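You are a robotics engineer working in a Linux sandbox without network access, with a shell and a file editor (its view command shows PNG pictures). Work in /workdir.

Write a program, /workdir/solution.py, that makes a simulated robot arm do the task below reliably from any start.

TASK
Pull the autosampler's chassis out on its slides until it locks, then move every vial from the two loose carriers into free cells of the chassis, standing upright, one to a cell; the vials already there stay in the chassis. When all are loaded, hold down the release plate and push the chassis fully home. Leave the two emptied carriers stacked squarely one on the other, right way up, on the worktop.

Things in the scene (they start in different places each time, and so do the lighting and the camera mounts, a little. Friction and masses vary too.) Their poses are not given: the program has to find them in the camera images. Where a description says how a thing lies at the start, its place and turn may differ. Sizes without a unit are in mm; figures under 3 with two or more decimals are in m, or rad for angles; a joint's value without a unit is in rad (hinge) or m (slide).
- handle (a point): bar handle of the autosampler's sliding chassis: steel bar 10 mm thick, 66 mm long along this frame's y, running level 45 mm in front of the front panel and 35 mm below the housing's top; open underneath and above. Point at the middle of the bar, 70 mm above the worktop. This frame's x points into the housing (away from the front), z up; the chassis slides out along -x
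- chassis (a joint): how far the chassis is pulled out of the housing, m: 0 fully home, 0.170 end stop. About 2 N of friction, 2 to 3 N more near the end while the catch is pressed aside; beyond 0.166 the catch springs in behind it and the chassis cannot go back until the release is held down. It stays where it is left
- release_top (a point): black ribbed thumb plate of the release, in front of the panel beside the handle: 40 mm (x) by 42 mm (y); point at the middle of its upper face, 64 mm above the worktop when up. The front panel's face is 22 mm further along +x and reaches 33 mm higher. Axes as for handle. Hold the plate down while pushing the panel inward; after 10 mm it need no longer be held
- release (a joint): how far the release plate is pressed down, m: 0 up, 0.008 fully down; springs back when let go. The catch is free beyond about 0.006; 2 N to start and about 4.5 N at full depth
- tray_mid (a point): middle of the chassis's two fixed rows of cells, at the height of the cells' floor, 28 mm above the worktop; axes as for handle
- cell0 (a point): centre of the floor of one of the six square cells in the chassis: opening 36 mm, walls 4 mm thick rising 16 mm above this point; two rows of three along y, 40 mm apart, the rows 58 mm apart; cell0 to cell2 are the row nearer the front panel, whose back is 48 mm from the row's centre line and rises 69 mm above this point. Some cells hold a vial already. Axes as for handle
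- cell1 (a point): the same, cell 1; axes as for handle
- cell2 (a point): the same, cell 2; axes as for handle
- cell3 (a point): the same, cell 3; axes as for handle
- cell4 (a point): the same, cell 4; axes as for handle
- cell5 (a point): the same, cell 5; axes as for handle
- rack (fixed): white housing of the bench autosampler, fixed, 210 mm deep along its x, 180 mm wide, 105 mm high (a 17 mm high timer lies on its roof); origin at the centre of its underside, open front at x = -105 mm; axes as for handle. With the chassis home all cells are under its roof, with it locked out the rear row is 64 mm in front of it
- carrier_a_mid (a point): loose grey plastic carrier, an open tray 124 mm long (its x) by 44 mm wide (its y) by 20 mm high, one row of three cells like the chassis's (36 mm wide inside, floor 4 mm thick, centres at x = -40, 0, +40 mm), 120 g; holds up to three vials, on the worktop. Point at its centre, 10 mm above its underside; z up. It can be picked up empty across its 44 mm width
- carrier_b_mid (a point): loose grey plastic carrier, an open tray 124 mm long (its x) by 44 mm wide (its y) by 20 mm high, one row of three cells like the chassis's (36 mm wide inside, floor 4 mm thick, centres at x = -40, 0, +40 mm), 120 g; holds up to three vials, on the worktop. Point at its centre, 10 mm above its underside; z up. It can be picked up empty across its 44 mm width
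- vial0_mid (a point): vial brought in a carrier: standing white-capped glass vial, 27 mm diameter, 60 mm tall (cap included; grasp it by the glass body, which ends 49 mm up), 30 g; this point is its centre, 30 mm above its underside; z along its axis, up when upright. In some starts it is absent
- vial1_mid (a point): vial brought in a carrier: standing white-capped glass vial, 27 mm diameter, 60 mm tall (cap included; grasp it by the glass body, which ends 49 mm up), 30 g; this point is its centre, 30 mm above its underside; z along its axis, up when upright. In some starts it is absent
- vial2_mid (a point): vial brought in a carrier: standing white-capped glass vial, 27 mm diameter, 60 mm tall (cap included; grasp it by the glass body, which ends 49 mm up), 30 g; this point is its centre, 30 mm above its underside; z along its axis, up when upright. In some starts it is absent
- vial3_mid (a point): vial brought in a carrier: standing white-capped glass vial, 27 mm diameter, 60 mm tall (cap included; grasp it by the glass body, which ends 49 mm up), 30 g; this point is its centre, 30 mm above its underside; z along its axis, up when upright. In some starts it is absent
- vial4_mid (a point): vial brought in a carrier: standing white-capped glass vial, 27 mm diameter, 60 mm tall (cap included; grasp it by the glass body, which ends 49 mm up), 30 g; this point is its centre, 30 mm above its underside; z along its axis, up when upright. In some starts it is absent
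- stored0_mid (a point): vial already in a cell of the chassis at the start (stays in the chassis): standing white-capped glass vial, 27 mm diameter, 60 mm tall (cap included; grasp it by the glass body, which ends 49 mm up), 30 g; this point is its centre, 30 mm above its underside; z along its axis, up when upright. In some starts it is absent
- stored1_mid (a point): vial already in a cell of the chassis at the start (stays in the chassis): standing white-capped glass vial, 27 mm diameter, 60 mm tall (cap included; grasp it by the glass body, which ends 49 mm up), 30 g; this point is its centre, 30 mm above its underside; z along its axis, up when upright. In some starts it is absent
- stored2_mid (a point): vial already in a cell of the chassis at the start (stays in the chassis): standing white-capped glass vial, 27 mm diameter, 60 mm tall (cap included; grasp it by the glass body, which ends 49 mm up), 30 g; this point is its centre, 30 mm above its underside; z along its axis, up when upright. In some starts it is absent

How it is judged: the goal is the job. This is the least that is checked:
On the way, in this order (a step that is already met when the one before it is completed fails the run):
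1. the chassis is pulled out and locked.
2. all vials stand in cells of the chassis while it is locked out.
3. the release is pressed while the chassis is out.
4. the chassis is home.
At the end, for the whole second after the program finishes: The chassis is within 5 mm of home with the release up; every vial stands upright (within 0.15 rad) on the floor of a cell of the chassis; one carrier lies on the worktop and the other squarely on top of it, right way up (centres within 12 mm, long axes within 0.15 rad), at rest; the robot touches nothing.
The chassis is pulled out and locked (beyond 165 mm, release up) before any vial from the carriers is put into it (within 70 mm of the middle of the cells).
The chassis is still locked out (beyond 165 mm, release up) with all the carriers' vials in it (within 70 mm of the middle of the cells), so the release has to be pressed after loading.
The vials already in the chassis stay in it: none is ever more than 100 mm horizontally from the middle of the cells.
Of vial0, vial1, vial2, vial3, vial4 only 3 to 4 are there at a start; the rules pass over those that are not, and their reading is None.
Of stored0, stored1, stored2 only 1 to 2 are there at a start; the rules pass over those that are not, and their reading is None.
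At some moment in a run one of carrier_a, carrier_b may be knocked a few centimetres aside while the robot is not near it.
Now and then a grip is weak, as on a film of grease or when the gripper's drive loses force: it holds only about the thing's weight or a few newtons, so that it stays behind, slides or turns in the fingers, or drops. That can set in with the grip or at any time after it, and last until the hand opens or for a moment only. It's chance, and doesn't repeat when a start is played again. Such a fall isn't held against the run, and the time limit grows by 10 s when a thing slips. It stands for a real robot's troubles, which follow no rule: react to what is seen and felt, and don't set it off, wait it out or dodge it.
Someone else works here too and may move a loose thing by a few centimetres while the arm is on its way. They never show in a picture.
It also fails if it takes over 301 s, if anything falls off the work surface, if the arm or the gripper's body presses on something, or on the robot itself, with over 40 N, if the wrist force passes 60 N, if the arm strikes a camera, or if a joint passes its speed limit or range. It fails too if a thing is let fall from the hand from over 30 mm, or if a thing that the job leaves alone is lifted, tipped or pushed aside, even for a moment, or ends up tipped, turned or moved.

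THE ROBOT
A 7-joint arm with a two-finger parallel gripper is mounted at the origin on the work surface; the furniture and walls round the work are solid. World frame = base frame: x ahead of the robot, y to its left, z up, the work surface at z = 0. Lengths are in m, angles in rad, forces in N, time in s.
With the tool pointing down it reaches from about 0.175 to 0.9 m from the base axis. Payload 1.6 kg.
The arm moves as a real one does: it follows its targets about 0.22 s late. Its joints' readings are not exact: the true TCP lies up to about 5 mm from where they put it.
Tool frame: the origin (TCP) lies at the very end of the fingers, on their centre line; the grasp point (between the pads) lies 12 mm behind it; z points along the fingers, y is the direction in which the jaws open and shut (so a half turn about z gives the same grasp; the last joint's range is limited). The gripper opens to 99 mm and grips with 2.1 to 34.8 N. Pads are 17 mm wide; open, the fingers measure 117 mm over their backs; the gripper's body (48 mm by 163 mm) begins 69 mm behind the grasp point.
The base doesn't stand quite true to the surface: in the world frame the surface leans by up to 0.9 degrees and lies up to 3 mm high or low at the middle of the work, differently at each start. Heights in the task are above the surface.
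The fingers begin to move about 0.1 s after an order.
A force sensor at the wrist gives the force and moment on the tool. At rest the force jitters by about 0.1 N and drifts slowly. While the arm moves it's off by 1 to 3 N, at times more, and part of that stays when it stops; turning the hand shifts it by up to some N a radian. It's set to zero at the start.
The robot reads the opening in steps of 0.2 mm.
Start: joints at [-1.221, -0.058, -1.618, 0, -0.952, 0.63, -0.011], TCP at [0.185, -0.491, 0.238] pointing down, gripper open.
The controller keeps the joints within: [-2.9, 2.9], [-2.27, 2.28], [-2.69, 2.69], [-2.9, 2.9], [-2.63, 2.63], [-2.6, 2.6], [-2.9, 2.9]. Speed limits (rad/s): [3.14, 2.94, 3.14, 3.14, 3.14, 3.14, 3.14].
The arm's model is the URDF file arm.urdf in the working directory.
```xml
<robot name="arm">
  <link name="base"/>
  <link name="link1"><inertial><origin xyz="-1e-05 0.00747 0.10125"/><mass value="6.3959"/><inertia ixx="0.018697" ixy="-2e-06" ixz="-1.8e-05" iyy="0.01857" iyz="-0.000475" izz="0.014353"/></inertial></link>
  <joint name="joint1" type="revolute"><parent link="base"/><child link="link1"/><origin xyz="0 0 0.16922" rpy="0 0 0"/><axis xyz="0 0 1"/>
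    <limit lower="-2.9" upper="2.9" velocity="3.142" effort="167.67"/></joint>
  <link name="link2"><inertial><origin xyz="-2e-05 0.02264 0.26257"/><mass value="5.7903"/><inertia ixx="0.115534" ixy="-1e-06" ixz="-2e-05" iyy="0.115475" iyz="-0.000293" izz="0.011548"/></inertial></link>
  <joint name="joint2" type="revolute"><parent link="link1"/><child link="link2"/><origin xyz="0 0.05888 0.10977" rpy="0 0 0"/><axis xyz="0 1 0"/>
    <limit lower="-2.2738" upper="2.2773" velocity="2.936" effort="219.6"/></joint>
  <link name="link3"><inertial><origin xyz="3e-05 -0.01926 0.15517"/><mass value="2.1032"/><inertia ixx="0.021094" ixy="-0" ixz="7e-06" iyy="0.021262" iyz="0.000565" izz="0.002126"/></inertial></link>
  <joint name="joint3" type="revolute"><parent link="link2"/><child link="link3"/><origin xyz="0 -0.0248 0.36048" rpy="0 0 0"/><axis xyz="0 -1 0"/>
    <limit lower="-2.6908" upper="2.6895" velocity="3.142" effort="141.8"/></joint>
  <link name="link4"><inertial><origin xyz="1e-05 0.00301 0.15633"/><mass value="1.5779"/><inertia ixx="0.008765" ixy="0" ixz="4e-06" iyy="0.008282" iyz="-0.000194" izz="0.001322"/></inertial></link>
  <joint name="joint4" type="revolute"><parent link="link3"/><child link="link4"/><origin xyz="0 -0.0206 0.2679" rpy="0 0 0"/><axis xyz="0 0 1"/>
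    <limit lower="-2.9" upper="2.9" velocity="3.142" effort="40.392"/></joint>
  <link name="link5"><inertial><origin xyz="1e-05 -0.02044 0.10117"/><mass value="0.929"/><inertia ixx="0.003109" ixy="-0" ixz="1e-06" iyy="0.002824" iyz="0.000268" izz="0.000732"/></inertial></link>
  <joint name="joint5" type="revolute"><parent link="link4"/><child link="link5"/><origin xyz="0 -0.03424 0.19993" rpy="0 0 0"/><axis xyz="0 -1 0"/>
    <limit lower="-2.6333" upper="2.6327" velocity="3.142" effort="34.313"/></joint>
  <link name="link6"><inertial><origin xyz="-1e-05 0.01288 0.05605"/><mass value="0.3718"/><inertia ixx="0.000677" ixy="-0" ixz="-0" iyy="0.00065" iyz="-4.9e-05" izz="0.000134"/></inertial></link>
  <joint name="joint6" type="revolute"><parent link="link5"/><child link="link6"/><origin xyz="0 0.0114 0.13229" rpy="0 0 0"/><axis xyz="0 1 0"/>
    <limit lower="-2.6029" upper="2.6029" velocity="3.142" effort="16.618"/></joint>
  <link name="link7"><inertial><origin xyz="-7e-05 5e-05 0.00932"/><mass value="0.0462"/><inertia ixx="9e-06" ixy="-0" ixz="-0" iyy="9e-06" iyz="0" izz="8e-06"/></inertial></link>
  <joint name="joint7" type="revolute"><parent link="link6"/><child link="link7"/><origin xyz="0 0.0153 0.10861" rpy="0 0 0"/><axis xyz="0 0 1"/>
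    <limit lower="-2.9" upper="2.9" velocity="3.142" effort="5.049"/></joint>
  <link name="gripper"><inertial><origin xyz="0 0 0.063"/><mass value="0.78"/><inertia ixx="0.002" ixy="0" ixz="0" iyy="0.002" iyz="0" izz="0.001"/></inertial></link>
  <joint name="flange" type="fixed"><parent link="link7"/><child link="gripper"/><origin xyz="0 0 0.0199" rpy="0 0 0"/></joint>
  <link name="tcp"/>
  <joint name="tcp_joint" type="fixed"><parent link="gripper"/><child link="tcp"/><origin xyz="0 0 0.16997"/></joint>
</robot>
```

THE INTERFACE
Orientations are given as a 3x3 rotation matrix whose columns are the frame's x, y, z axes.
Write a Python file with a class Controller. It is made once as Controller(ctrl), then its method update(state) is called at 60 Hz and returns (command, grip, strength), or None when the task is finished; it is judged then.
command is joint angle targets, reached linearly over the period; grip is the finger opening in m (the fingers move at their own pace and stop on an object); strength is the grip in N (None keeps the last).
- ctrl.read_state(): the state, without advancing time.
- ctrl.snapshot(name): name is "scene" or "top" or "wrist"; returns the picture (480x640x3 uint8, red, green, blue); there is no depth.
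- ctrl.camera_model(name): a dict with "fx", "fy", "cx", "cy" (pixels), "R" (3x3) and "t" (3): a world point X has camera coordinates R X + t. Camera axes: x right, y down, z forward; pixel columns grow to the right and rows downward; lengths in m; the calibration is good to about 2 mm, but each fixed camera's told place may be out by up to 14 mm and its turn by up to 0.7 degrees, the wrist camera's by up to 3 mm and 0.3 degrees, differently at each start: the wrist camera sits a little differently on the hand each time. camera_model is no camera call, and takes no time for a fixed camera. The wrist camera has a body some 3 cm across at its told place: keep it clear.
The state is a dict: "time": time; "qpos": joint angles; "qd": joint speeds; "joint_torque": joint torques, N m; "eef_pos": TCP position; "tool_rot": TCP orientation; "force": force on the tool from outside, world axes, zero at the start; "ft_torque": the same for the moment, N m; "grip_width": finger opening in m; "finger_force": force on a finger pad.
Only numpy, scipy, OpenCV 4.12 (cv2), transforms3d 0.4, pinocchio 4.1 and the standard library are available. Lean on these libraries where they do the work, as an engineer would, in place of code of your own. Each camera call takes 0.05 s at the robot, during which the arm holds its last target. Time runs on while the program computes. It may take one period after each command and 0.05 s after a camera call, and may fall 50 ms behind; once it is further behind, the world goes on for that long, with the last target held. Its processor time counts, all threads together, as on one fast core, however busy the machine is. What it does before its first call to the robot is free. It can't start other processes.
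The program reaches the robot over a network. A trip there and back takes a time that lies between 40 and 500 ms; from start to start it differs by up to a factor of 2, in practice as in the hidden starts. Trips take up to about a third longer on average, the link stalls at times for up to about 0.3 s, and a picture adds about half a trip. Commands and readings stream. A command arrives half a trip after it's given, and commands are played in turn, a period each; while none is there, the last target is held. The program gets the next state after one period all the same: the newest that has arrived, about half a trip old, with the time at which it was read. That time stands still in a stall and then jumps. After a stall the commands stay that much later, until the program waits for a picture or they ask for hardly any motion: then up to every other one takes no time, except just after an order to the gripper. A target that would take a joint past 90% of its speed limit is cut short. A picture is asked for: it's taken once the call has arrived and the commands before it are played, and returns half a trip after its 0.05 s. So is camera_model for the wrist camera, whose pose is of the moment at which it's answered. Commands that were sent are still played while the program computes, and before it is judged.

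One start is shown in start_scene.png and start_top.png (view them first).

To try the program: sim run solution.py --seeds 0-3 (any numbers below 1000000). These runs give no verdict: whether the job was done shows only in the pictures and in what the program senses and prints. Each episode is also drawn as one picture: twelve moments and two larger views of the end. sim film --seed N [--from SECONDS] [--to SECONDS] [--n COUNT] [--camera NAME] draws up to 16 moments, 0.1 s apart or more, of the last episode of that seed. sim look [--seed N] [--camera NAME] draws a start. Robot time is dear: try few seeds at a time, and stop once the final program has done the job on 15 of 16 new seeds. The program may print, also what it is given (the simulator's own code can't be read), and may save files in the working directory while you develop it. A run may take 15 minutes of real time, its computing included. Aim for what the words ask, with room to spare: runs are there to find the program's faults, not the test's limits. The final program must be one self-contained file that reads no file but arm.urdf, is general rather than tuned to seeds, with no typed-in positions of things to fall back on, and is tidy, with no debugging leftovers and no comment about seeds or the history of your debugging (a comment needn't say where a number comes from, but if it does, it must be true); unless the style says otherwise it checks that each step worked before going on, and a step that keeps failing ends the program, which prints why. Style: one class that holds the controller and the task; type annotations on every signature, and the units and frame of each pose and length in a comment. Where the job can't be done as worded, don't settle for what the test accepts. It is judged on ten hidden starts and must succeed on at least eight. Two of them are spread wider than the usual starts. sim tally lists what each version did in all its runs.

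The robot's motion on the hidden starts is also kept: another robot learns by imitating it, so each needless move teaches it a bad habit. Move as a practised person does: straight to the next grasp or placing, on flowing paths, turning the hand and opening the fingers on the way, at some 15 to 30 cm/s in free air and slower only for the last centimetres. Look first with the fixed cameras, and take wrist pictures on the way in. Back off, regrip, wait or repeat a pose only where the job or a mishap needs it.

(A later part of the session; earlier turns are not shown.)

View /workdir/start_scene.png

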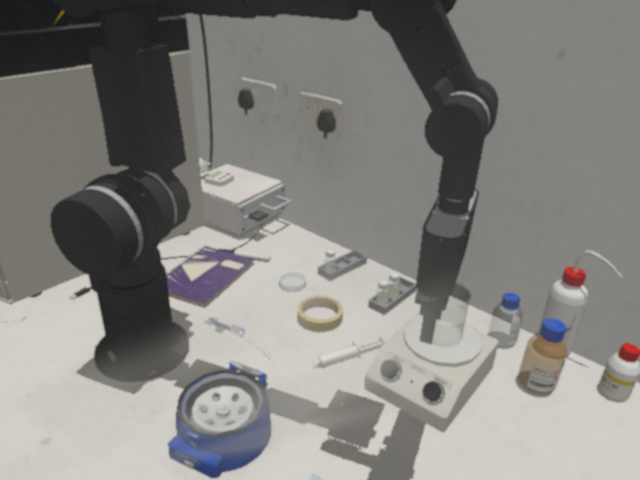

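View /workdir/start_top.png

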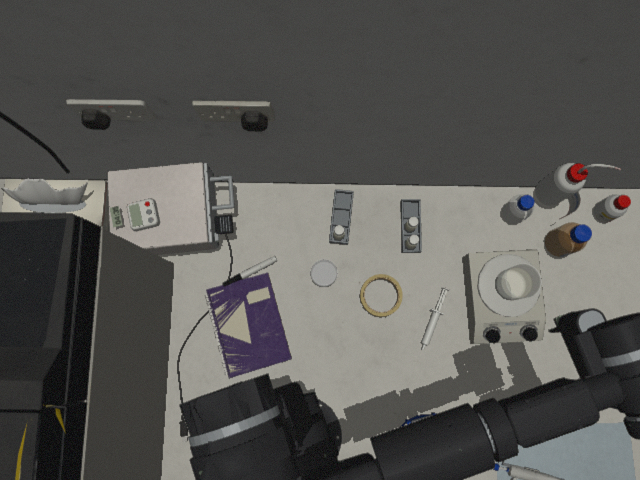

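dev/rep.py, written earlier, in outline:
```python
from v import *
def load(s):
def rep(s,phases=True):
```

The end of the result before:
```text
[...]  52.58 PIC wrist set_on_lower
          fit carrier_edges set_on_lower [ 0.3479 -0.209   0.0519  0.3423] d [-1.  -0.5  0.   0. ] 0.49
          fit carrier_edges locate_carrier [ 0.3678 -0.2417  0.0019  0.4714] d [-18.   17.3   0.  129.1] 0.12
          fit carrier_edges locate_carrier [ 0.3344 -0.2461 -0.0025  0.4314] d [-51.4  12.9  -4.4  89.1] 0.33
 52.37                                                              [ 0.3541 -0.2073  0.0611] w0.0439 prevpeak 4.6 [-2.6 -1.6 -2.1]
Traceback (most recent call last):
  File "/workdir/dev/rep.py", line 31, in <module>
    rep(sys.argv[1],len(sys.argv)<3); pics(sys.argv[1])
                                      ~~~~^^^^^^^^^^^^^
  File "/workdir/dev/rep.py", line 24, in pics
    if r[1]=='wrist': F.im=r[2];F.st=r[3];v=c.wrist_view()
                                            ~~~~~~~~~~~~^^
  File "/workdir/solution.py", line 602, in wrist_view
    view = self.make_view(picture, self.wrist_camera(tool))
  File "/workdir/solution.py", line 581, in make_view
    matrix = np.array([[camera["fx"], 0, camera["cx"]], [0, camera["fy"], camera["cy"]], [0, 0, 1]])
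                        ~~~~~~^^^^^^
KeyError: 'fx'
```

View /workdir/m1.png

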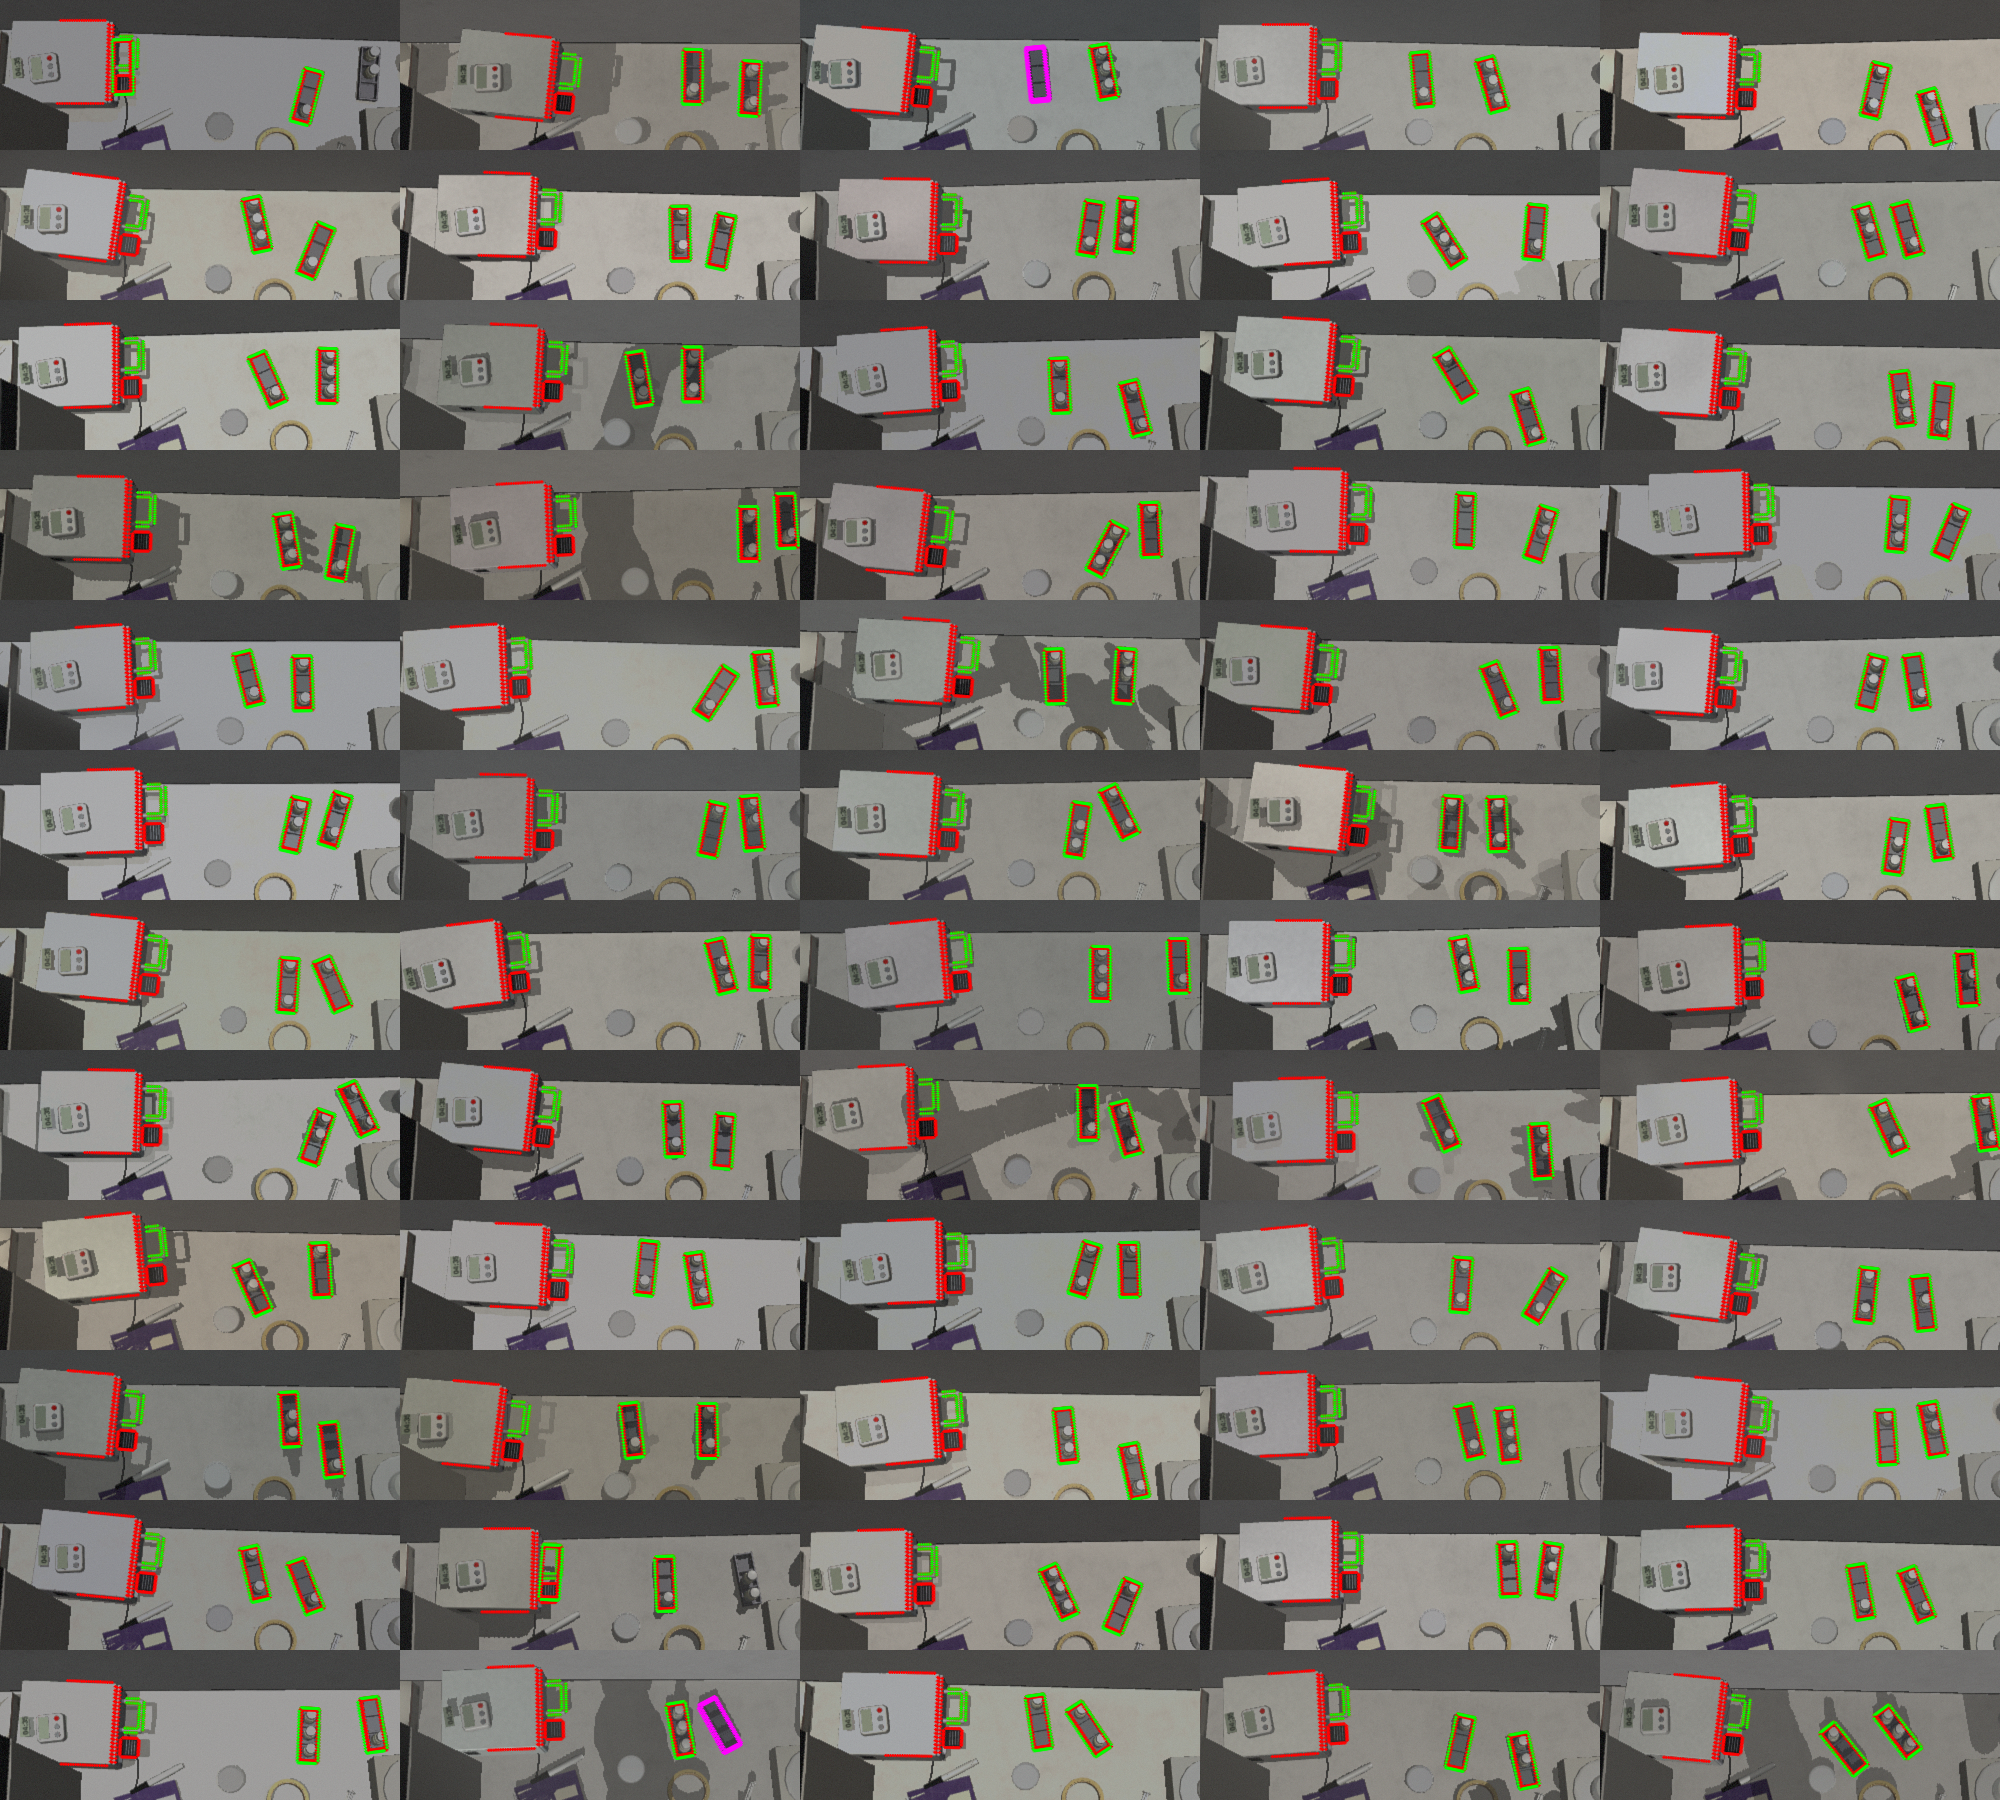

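```bash
cd /workdir; sed -i "s/r\[4\]=='job'/r[4]=='update'/" dev/rep.py; python dev/rep.py 0 >/dev/null; cat > dev/tr.py <<'E'
from rep import *
a,b=float(sys.argv[2]),float(sys.argv[3]); n=int(sys.argv[4])
for r in [r for r in load(sys.argv[1]) if r[0]=='st' and a<r[1]['time']<b][::n]:
    st=r[1];print('%.2f'%st['time'],r[2][:3],st['eef_pos'],st['force'].round(1),'w%.4f f%.1f'%(st['grip_width'],st['finger_force']),r[5])
E
python dev/tr.py 0 6.2 10.5 5;  python dev/tr.py 0 40.7 47.2 8
```

View /workdir/m1.png

```text
6.21 [0.4959 0.1014 0.0655] [0.4961 0.1011 0.0671] [-1.9 -0.6 -0.7] w0.0341 f0.0 open_chassis/close/until
6.29 [0.4959 0.1014 0.0655] [0.4963 0.1013 0.0669] [-1.9 -0.8 -0.7] w0.0320 f0.0 open_chassis/close/until
6.37 [0.4959 0.1014 0.0655] [0.4963 0.1014 0.0667] [-1.8 -0.6 -0.7] w0.0173 f0.0 open_chassis/close/until
6.46 [0.4956 0.0993 0.0655] [0.4961 0.1001 0.0665] [-3.2 -4.3  5.3] w0.0098 f7.0 open_chassis/move
6.53 [0.4949 0.0935 0.0655] [0.4961 0.1001 0.0665] [-3.5 -3.9  6.3] w0.0098 f7.0 open_chassis/move
6.62 [0.4936 0.0826 0.0655] [0.4961 0.1001 0.0665] [-3.6 -3.8  6.2] w0.0098 f7.0 open_chassis/move
6.71 [0.492  0.0702 0.0655] [0.4961 0.1001 0.0665] [-4.3 -2.1  6.8] w0.0098 f7.0 open_chassis/move
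6.78 [0.4905 0.0578 0.0655] [0.4961 0.0999 0.0665] [-4.8  3.   6.9] w0.0098 f7.0 open_chassis/move
6.87 [0.489  0.0454 0.0655] [0.4957 0.096  0.0665] [-4.2  3.9  7.5] w0.0098 f7.0 open_chassis/move
6.96 [0.4874 0.033  0.0655] [0.4946 0.0867 0.0664] [-3.9  2.6  5.4] w0.0098 f7.0 open_chassis/move
7.04 [0.4859 0.0206 0.0655] [0.4934 0.076  0.0663] [-2.5  2.2  3.6] w0.0098 f7.0 open_chassis/move
7.12 [0.4844 0.0082 0.0655] [0.4922 0.0654 0.0662] [-2.1  3.2  2.3] w0.0098 f7.0 open_chassis/move
7.21 [ 0.4829 -0.0042  0.0655] [0.4907 0.0521 0.0661] [-1.3  2.7  0.4] w0.0098 f7.0 open_chassis/move
7.29 [ 0.4813 -0.0166  0.0655] [0.4893 0.0398 0.0661] [-1.   1.9 -1.3] w0.0098 f7.0 open_chassis/move
7.38 [ 0.4799 -0.0282  0.0655] [0.4879 0.0275 0.066 ] [ 0.7  2.3 -2. ] w0.0098 f7.0 open_chassis/move
7.46 [ 0.4787 -0.0384  0.0655] [0.4865 0.0151 0.0659] [ 0.8  3.1 -3. ] w0.0098 f7.0 open_chassis/move
7.54 [ 0.4776 -0.047   0.0655] [0.4851 0.0026 0.0658] [ 1.8  2.7 -4.5] w0.0098 f7.0 open_chassis/move
7.62 [ 0.4767 -0.0543  0.0655] [ 0.4837 -0.0096  0.0657] [ 1.9  1.9 -6.2] w0.0098 f7.0 open_chassis/move
7.69 [ 0.476  -0.0599  0.0655] [ 0.4826 -0.019   0.0656] [ 2.1  1.9 -5.8] w0.0098 f7.0 open_chassis/move
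7.79 [ 0.4755 -0.064   0.0655] [ 0.4812 -0.0318  0.0656] [ 3.6  1.8 -7. ] w0.0098 f7.0 open_chassis/move
7.87 [ 0.4751 -0.0673  0.0655] [ 0.4802 -0.0402  0.0655] [ 4.3  1.2 -7.3] w0.0098 f7.0 open_chassis/move
7.95 [ 0.4747 -0.0706  0.0655] [ 0.4793 -0.0479  0.0654] [ 4.2  3.6 -8. ] w0.0098 f7.0 open_chassis/move
8.03 [ 0.4745 -0.0723  0.0655] [ 0.4787 -0.0533  0.0654] [ 5.2  5.4 -8.9] w0.0098 f7.0 open_chassis/move
8.12 [ 0.4745 -0.0723  0.0655] [ 0.478  -0.0591  0.0654] [ 4.6  2.8 -9.1] w0.0098 f7.0 open_chassis/arrive/until
8.21 [ 0.4745 -0.0723  0.0655] [ 0.4774 -0.0637  0.0653] [ 4.6  2.5 -9.7] w0.0098 f7.0 open_chassis/arrive/until
8.27 [ 0.4745 -0.0723  0.0655] [ 0.4771 -0.0662  0.0653] [  5.3   0.9 -10.3] w0.0098 f7.0 open_chassis/arrive/until
8.38 [ 0.4745 -0.0723  0.0655] [ 0.4767 -0.0696  0.0653] [  5.6  -0.2 -11.8] w0.0098 f7.0 open_chassis/arrive/until
8.46 [ 0.4745 -0.0723  0.0655] [ 0.4767 -0.0699  0.0653] [  5.6   3.9 -10.9] w0.0098 f7.0 open_chassis/arrive/until
8.54 [ 0.4745 -0.0723  0.0655] [ 0.4767 -0.0699  0.0653] [  5.6   4.7 -10.8] w0.0098 f7.0 open_chassis/arrive/until
8.62 [ 0.4745 -0.0723  0.0655] [ 0.4767 -0.0699  0.0653] [  5.4   4.8 -10.7] w0.0098 f7.0 open_chassis/arrive/until
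8.70 [ 0.4745 -0.0723  0.0655] [ 0.4767 -0.0699  0.0653] [  5.5   5.1 -10.7] w0.0098 f7.0 open_chassis/arrive/until
8.79 [ 0.4745 -0.0723  0.0655] [ 0.4767 -0.0699  0.0653] [  5.4   5.2 -10.7] w0.0098 f7.0 open_chassis/arrive/until
8.88 [ 0.4745 -0.0723  0.0655] [ 0.4767 -0.0699  0.0653] [  5.4   5.1 -10.8] w0.0098 f7.0 open_chassis/arrive/until
8.96 [ 0.4745 -0.0723  0.0655] [ 0.4767 -0.0699  0.0653] [  5.6   5.2 -10.6] w0.0098 f7.0 open_chassis/arrive/until
9.04 [ 0.4745 -0.0723  0.0655] [ 0.4767 -0.0699  0.0653] [  5.4   5.3 -10.6] w0.0098 f7.0 open_chassis/arrive/until
9.12 [ 0.4745 -0.0723  0.0655] [ 0.4767 -0.0699  0.0653] [  5.4   5.3 -10.5] w0.0098 f7.0 open_chassis/arrive/until
9.21 [ 0.4745 -0.0723  0.0655] [ 0.4767 -0.0699  0.0653] [  5.3   5.2 -10.7] w0.0098 f7.0 open_chassis/arrive/until
9.29 [ 0.4745 -0.0723  0.0655] [ 0.4767 -0.0699  0.0653] [  5.5   5.2 -10.7] w0.0098 f7.0 open_chassis/arrive/until
9.37 [ 0.4745 -0.0723  0.0655] [ 0.4767 -0.0699  0.0653] [  5.6   5.2 -10.7] w0.0098 f7.0 open_chassis/arrive/until
9.45 [ 0.4745 -0.0723  0.0655] [ 0.4767 -0.0699  0.0653] [  5.5   5.3 -10.7] w0.0098 f7.0 open_chassis/arrive/until
9.53 [ 0.4745 -0.0723  0.0655] [ 0.4767 -0.0699  0.0653] [  5.5   5.2 -10.7] w0.0098 f7.0 open_chassis/arrive/until
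9.62 [ 0.4745 -0.0723  0.0655] [ 0.4767 -0.0699  0.0653] [  5.5   5.3 -10.5] w0.0098 f7.0 open_chassis/let_go/until
9.71 [ 0.4745 -0.0723  0.0655] [ 0.4767 -0.0699  0.0653] [  5.5   5.3 -10.7] w0.0098 f7.0 open_chassis/let_go/until
9.78 [ 0.4745 -0.0723  0.0655] [ 0.4767 -0.0699  0.0653] [  5.4   5.2 -10.5] w0.0098 f7.0 open_chassis/let_go/until
9.87 [ 0.4745 -0.0723  0.0655] [ 0.4752 -0.0705  0.065 ] [-2.9 -0.8 -1.1] w0.0142 f0.0 open_chassis/close/until
9.95 [ 0.4745 -0.0723  0.0655] [ 0.4743 -0.0714  0.065 ] [-2.1 -0.7 -0.3] w0.0171 f0.0 open_chassis/close/until
10.04 [ 0.4745 -0.0723  0.0655] [ 0.4743 -0.0718  0.0652] [-2.2 -0.7 -0.4] w0.0178 f0.0 open_chassis/close/until
10.12 [ 0.4745 -0.0723  0.0655] [ 0.4743 -0.072   0.0652] [-1.8 -0.8 -0.4] w0.0148 f0.1 open_chassis/close/until
10.20 [ 0.4747 -0.0708  0.0655] [ 0.4745 -0.0696  0.0652] [-0.   9.2 -1.7] w0.0098 f7.1 open_chassis/move
10.29 [ 0.4749 -0.0693  0.0655] [ 0.4745 -0.0696  0.0652] [ 0.1  9.6 -1.7] w0.0098 f7.0 open_chassis/let_go/until
10.38 [ 0.4749 -0.0693  0.0655] [ 0.4745 -0.0697  0.0652] [ 0.2  9.7 -1.6] w0.0098 f7.0 open_chassis/let_go/until
10.46 [ 0.4749 -0.0693  0.0664] [ 0.4742 -0.0714  0.0652] [-1.8 -0.8 -1.1] w0.0171 f0.0 empty_carrier/see_carrier/move
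40.72 [ 0.4048 -0.0362  0.075 ] [ 0.4037 -0.0375  0.0813] [-1.9 -1.4 -0.5] w0.0201 f0.0 close_chassis/arrive/until
40.85 [ 0.4048 -0.0362  0.0713] [ 0.4042 -0.0364  0.0767] [-2.2 -0.3 -0.6] w0.0201 f0.0 close_chassis/press_release/feel
40.98 [ 0.4048 -0.0362  0.069 ] [ 0.4051 -0.0363  0.0762] [-2.2 -0.7 -0.5] w0.0201 f0.0 close_chassis/press_release/feel
41.12 [ 0.4048 -0.0362  0.0676] [ 0.4055 -0.0363  0.0743] [-2.2 -0.2 -0.3] w0.0201 f0.0 close_chassis/press_release/feel
41.25 [ 0.4048 -0.0362  0.0651] [ 0.4049 -0.0362  0.0709] [-1.5 -0.8  0.7] w0.0201 f0.7 close_chassis/press_release/feel
41.36 [ 0.4048 -0.0362  0.0641] [ 0.405  -0.0362  0.0694] [-2.1 -0.5  1.3] w0.0201 f1.0 close_chassis/press_release/feel
41.50 [ 0.4048 -0.0362  0.0639] [ 0.405  -0.0362  0.0674] [-2.6 -0.3  1.7] w0.0201 f1.3 close_chassis/press_release/feel
41.62 [ 0.4048 -0.0362  0.0639] [ 0.405  -0.0362  0.0656] [-2.1 -0.5  2.3] w0.0201 f1.5 close_chassis/press_release/feel
41.78 [ 0.4048 -0.0362  0.0637] [ 0.405  -0.0362  0.0645] [-2.2 -0.4  2.8] w0.0201 f1.7 close_chassis/press_release/feel
41.89 [ 0.4048 -0.0362  0.0634] [ 0.405  -0.0362  0.0643] [-2.3 -0.4  2.9] w0.0201 f1.7 close_chassis/press_release/feel
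42.05 [ 0.4048 -0.0362  0.0632] [ 0.405  -0.0362  0.0641] [-1.9 -0.6  2.9] w0.0201 f1.7 close_chassis/press_release/feel
42.18 [ 0.4048 -0.0362  0.063 ] [ 0.405  -0.0362  0.0638] [-1.7 -0.7  3. ] w0.0201 f1.8 close_chassis/press_release/feel
42.30 [ 0.4048 -0.0362  0.0627] [ 0.4049 -0.0362  0.0635] [-1.6 -0.9  3. ] w0.0201 f1.8 close_chassis/press_release/feel
42.43 [ 0.4048 -0.0362  0.0624] [ 0.4049 -0.0362  0.0633] [-1.5 -0.8  3.2] w0.0201 f1.9 close_chassis/press_release/feel
42.58 [ 0.4048 -0.0362  0.0622] [ 0.4049 -0.0362  0.063 ] [-1.6 -0.9  3.3] w0.0201 f1.9 close_chassis/press_release/feel
42.72 [ 0.4048 -0.0362  0.0619] [ 0.4049 -0.0362  0.0627] [-1.8 -0.8  5. ] w0.0201 f2.8 close_chassis/press_release/feel
42.84 [ 0.4049 -0.0355  0.0627] [ 0.405  -0.0362  0.0626] [-2.5 -0.7  6.8] w0.0201 f3.6 close_chassis/feel
42.98 [ 0.4055 -0.0303  0.0627] [ 0.4051 -0.0362  0.0625] [-3.4 -0.6  8.4] w0.0201 f4.5 close_chassis/feel
43.11 [ 0.4058 -0.0279  0.0627] [ 0.4051 -0.0361  0.0625] [-3.2 -2.3  8.4] w0.0201 f4.4 close_chassis/feel
43.24 [ 0.406  -0.0265  0.0627] [ 0.4054 -0.0339  0.0626] [-3.  -2.6  8. ] w0.0201 f4.1 close_chassis/feel
43.38 [ 0.4064 -0.0234  0.0627] [ 0.4057 -0.0306  0.0627] [-2.3 -2.3  6.4] w0.0201 f3.6 close_chassis/feel
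43.49 [ 0.4067 -0.021   0.0627] [ 0.4059 -0.0288  0.0627] [-2.4 -2.5  6.6] w0.0201 f3.6 close_chassis/feel
43.65 [ 0.4069 -0.0186  0.0627] [ 0.4062 -0.026   0.0627] [-2.6 -2.8  7. ] w0.0201 f3.7 close_chassis/feel
43.77 [ 0.4072 -0.0162  0.0627] [ 0.4065 -0.0235  0.0627] [-2.7 -2.5  7.7] w0.0201 f3.8 close_chassis/feel
43.88 [ 0.4075 -0.0138  0.0627] [ 0.4067 -0.0218  0.0627] [-2.5 -3.   7.3] w0.0201 f3.9 close_chassis/feel
44.04 [ 0.4078 -0.0118  0.0627] [ 0.4071 -0.0189  0.0627] [-2.9 -3.2  7.8] w0.0201 f4.0 close_chassis/feel
44.17 [ 0.4084 -0.0069  0.0642] [ 0.4073 -0.017   0.0627] [-2.8 -2.3  7.8] w0.0201 f4.1 close_chassis/move
44.32 [0.4101 0.0071 0.0691] [ 0.4075 -0.0154  0.0627] [-3.3 -2.6  7.6] w0.0201 f4.2 close_chassis/move
44.42 [0.4121 0.0231 0.0731] [ 0.4077 -0.0138  0.0628] [-3.6 -2.3  7.6] w0.0201 f4.2 close_chassis/move
44.58 [0.4143 0.0408 0.0751] [ 0.4079 -0.0097  0.0634] [-0.9 -4.2  2.6] w0.0201 f1.7 close_chassis/move
44.70 [0.4166 0.0597 0.0759] [ 0.4087 -0.0002  0.0659] [-0.9 -3.6  1.4] w0.0201 f1.4 close_chassis/move
44.85 [0.419  0.0795 0.076 ] [0.4105 0.0159 0.0702] [-2.1 -3.  -0.8] w0.0201 f1.4 close_chassis/move
44.98 [0.4213 0.0978 0.076 ] [0.412  0.0324 0.0725] [-0.8 -3.7 -3.2] w0.0201 f1.4 close_chassis/move
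45.12 [0.4232 0.1135 0.076 ] [0.4138 0.0504 0.0736] [-2.  -4.  -2.6] w0.0201 f1.4 close_chassis/move
45.25 [0.4247 0.1258 0.076 ] [0.4159 0.0693 0.074 ] [-2.4 -3.1 -2.7] w0.0201 f1.3 close_chassis/move
45.35 [0.4255 0.1325 0.076 ] [0.4175 0.0834 0.074 ] [-2.4 -3.7 -1.3] w0.0201 f1.3 close_chassis/move
45.51 [0.4256 0.1326 0.076 ] [0.4198 0.1035 0.0742] [-3.9 -3.6  0.6] w0.0201 f1.3 close_chassis/feel
45.56 [0.4256 0.1326 0.076 ] [0.4204 0.1091 0.0742] [-4.7 -3.9  1.1] w0.0201 f1.3 close_chassis/feel
45.78 [0.4256 0.1331 0.076 ] [0.4229 0.1272 0.0744] [-4.1 -1.9 -0.9] w0.0201 f0.9 close_chassis/feel
45.91 [0.426  0.1362 0.076 ] [0.424  0.1302 0.075 ] [-3.2 -2.5 -1.7] w0.0201 f0.9 close_chassis/feel
46.04 [0.4263 0.1383 0.076 ] [0.4248 0.1315 0.0757] [-3.1 -2.8 -2.2] w0.0201 f1.0 close_chassis/feel
46.18 [0.4265 0.1403 0.076 ] [0.4254 0.134  0.076 ] [-4.1 -2.7 -1.2] w0.0201 f1.0 close_chassis/feel
46.31 [0.4268 0.1425 0.076 ] [0.4256 0.1355 0.076 ] [-6.4 -6.7  2.5] w0.0199 f3.3 close_chassis/feel
46.44 [0.4265 0.1401 0.0782] [0.4255 0.1355 0.076 ] [ -5.7 -12.    4. ] w0.0199 f6.1 close_chassis/move
46.58 [0.4252 0.1295 0.0869] [0.4256 0.1371 0.076 ] [ -5.4 -12.5   4.5] w0.0165 f6.1 close_chassis/move
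46.70 [0.4246 0.1247 0.091 ] [0.4256 0.1375 0.0762] [ -1.1 -12.2  -5.7] w0.0159 f5.8 close_chassis/move
46.85 [0.4246 0.1246 0.0958] [0.4262 0.1355 0.0806] [-1.5  0.4 -1.1] w0.0196 f0.0 stack_carriers/see_carrier/move
46.98 [0.4246 0.1242 0.1085] [0.4275 0.1304 0.0892] [-1.4  0.2 -0.8] w0.0201 f0.0 stack_carriers/see_carrier/move
47.12 [0.4256 0.1144 0.1161] [0.4259 0.1267 0.0936] [-2.  -0.4 -0.5] w0.0201 f0.0 stack_carriers/see_carrier/move
```

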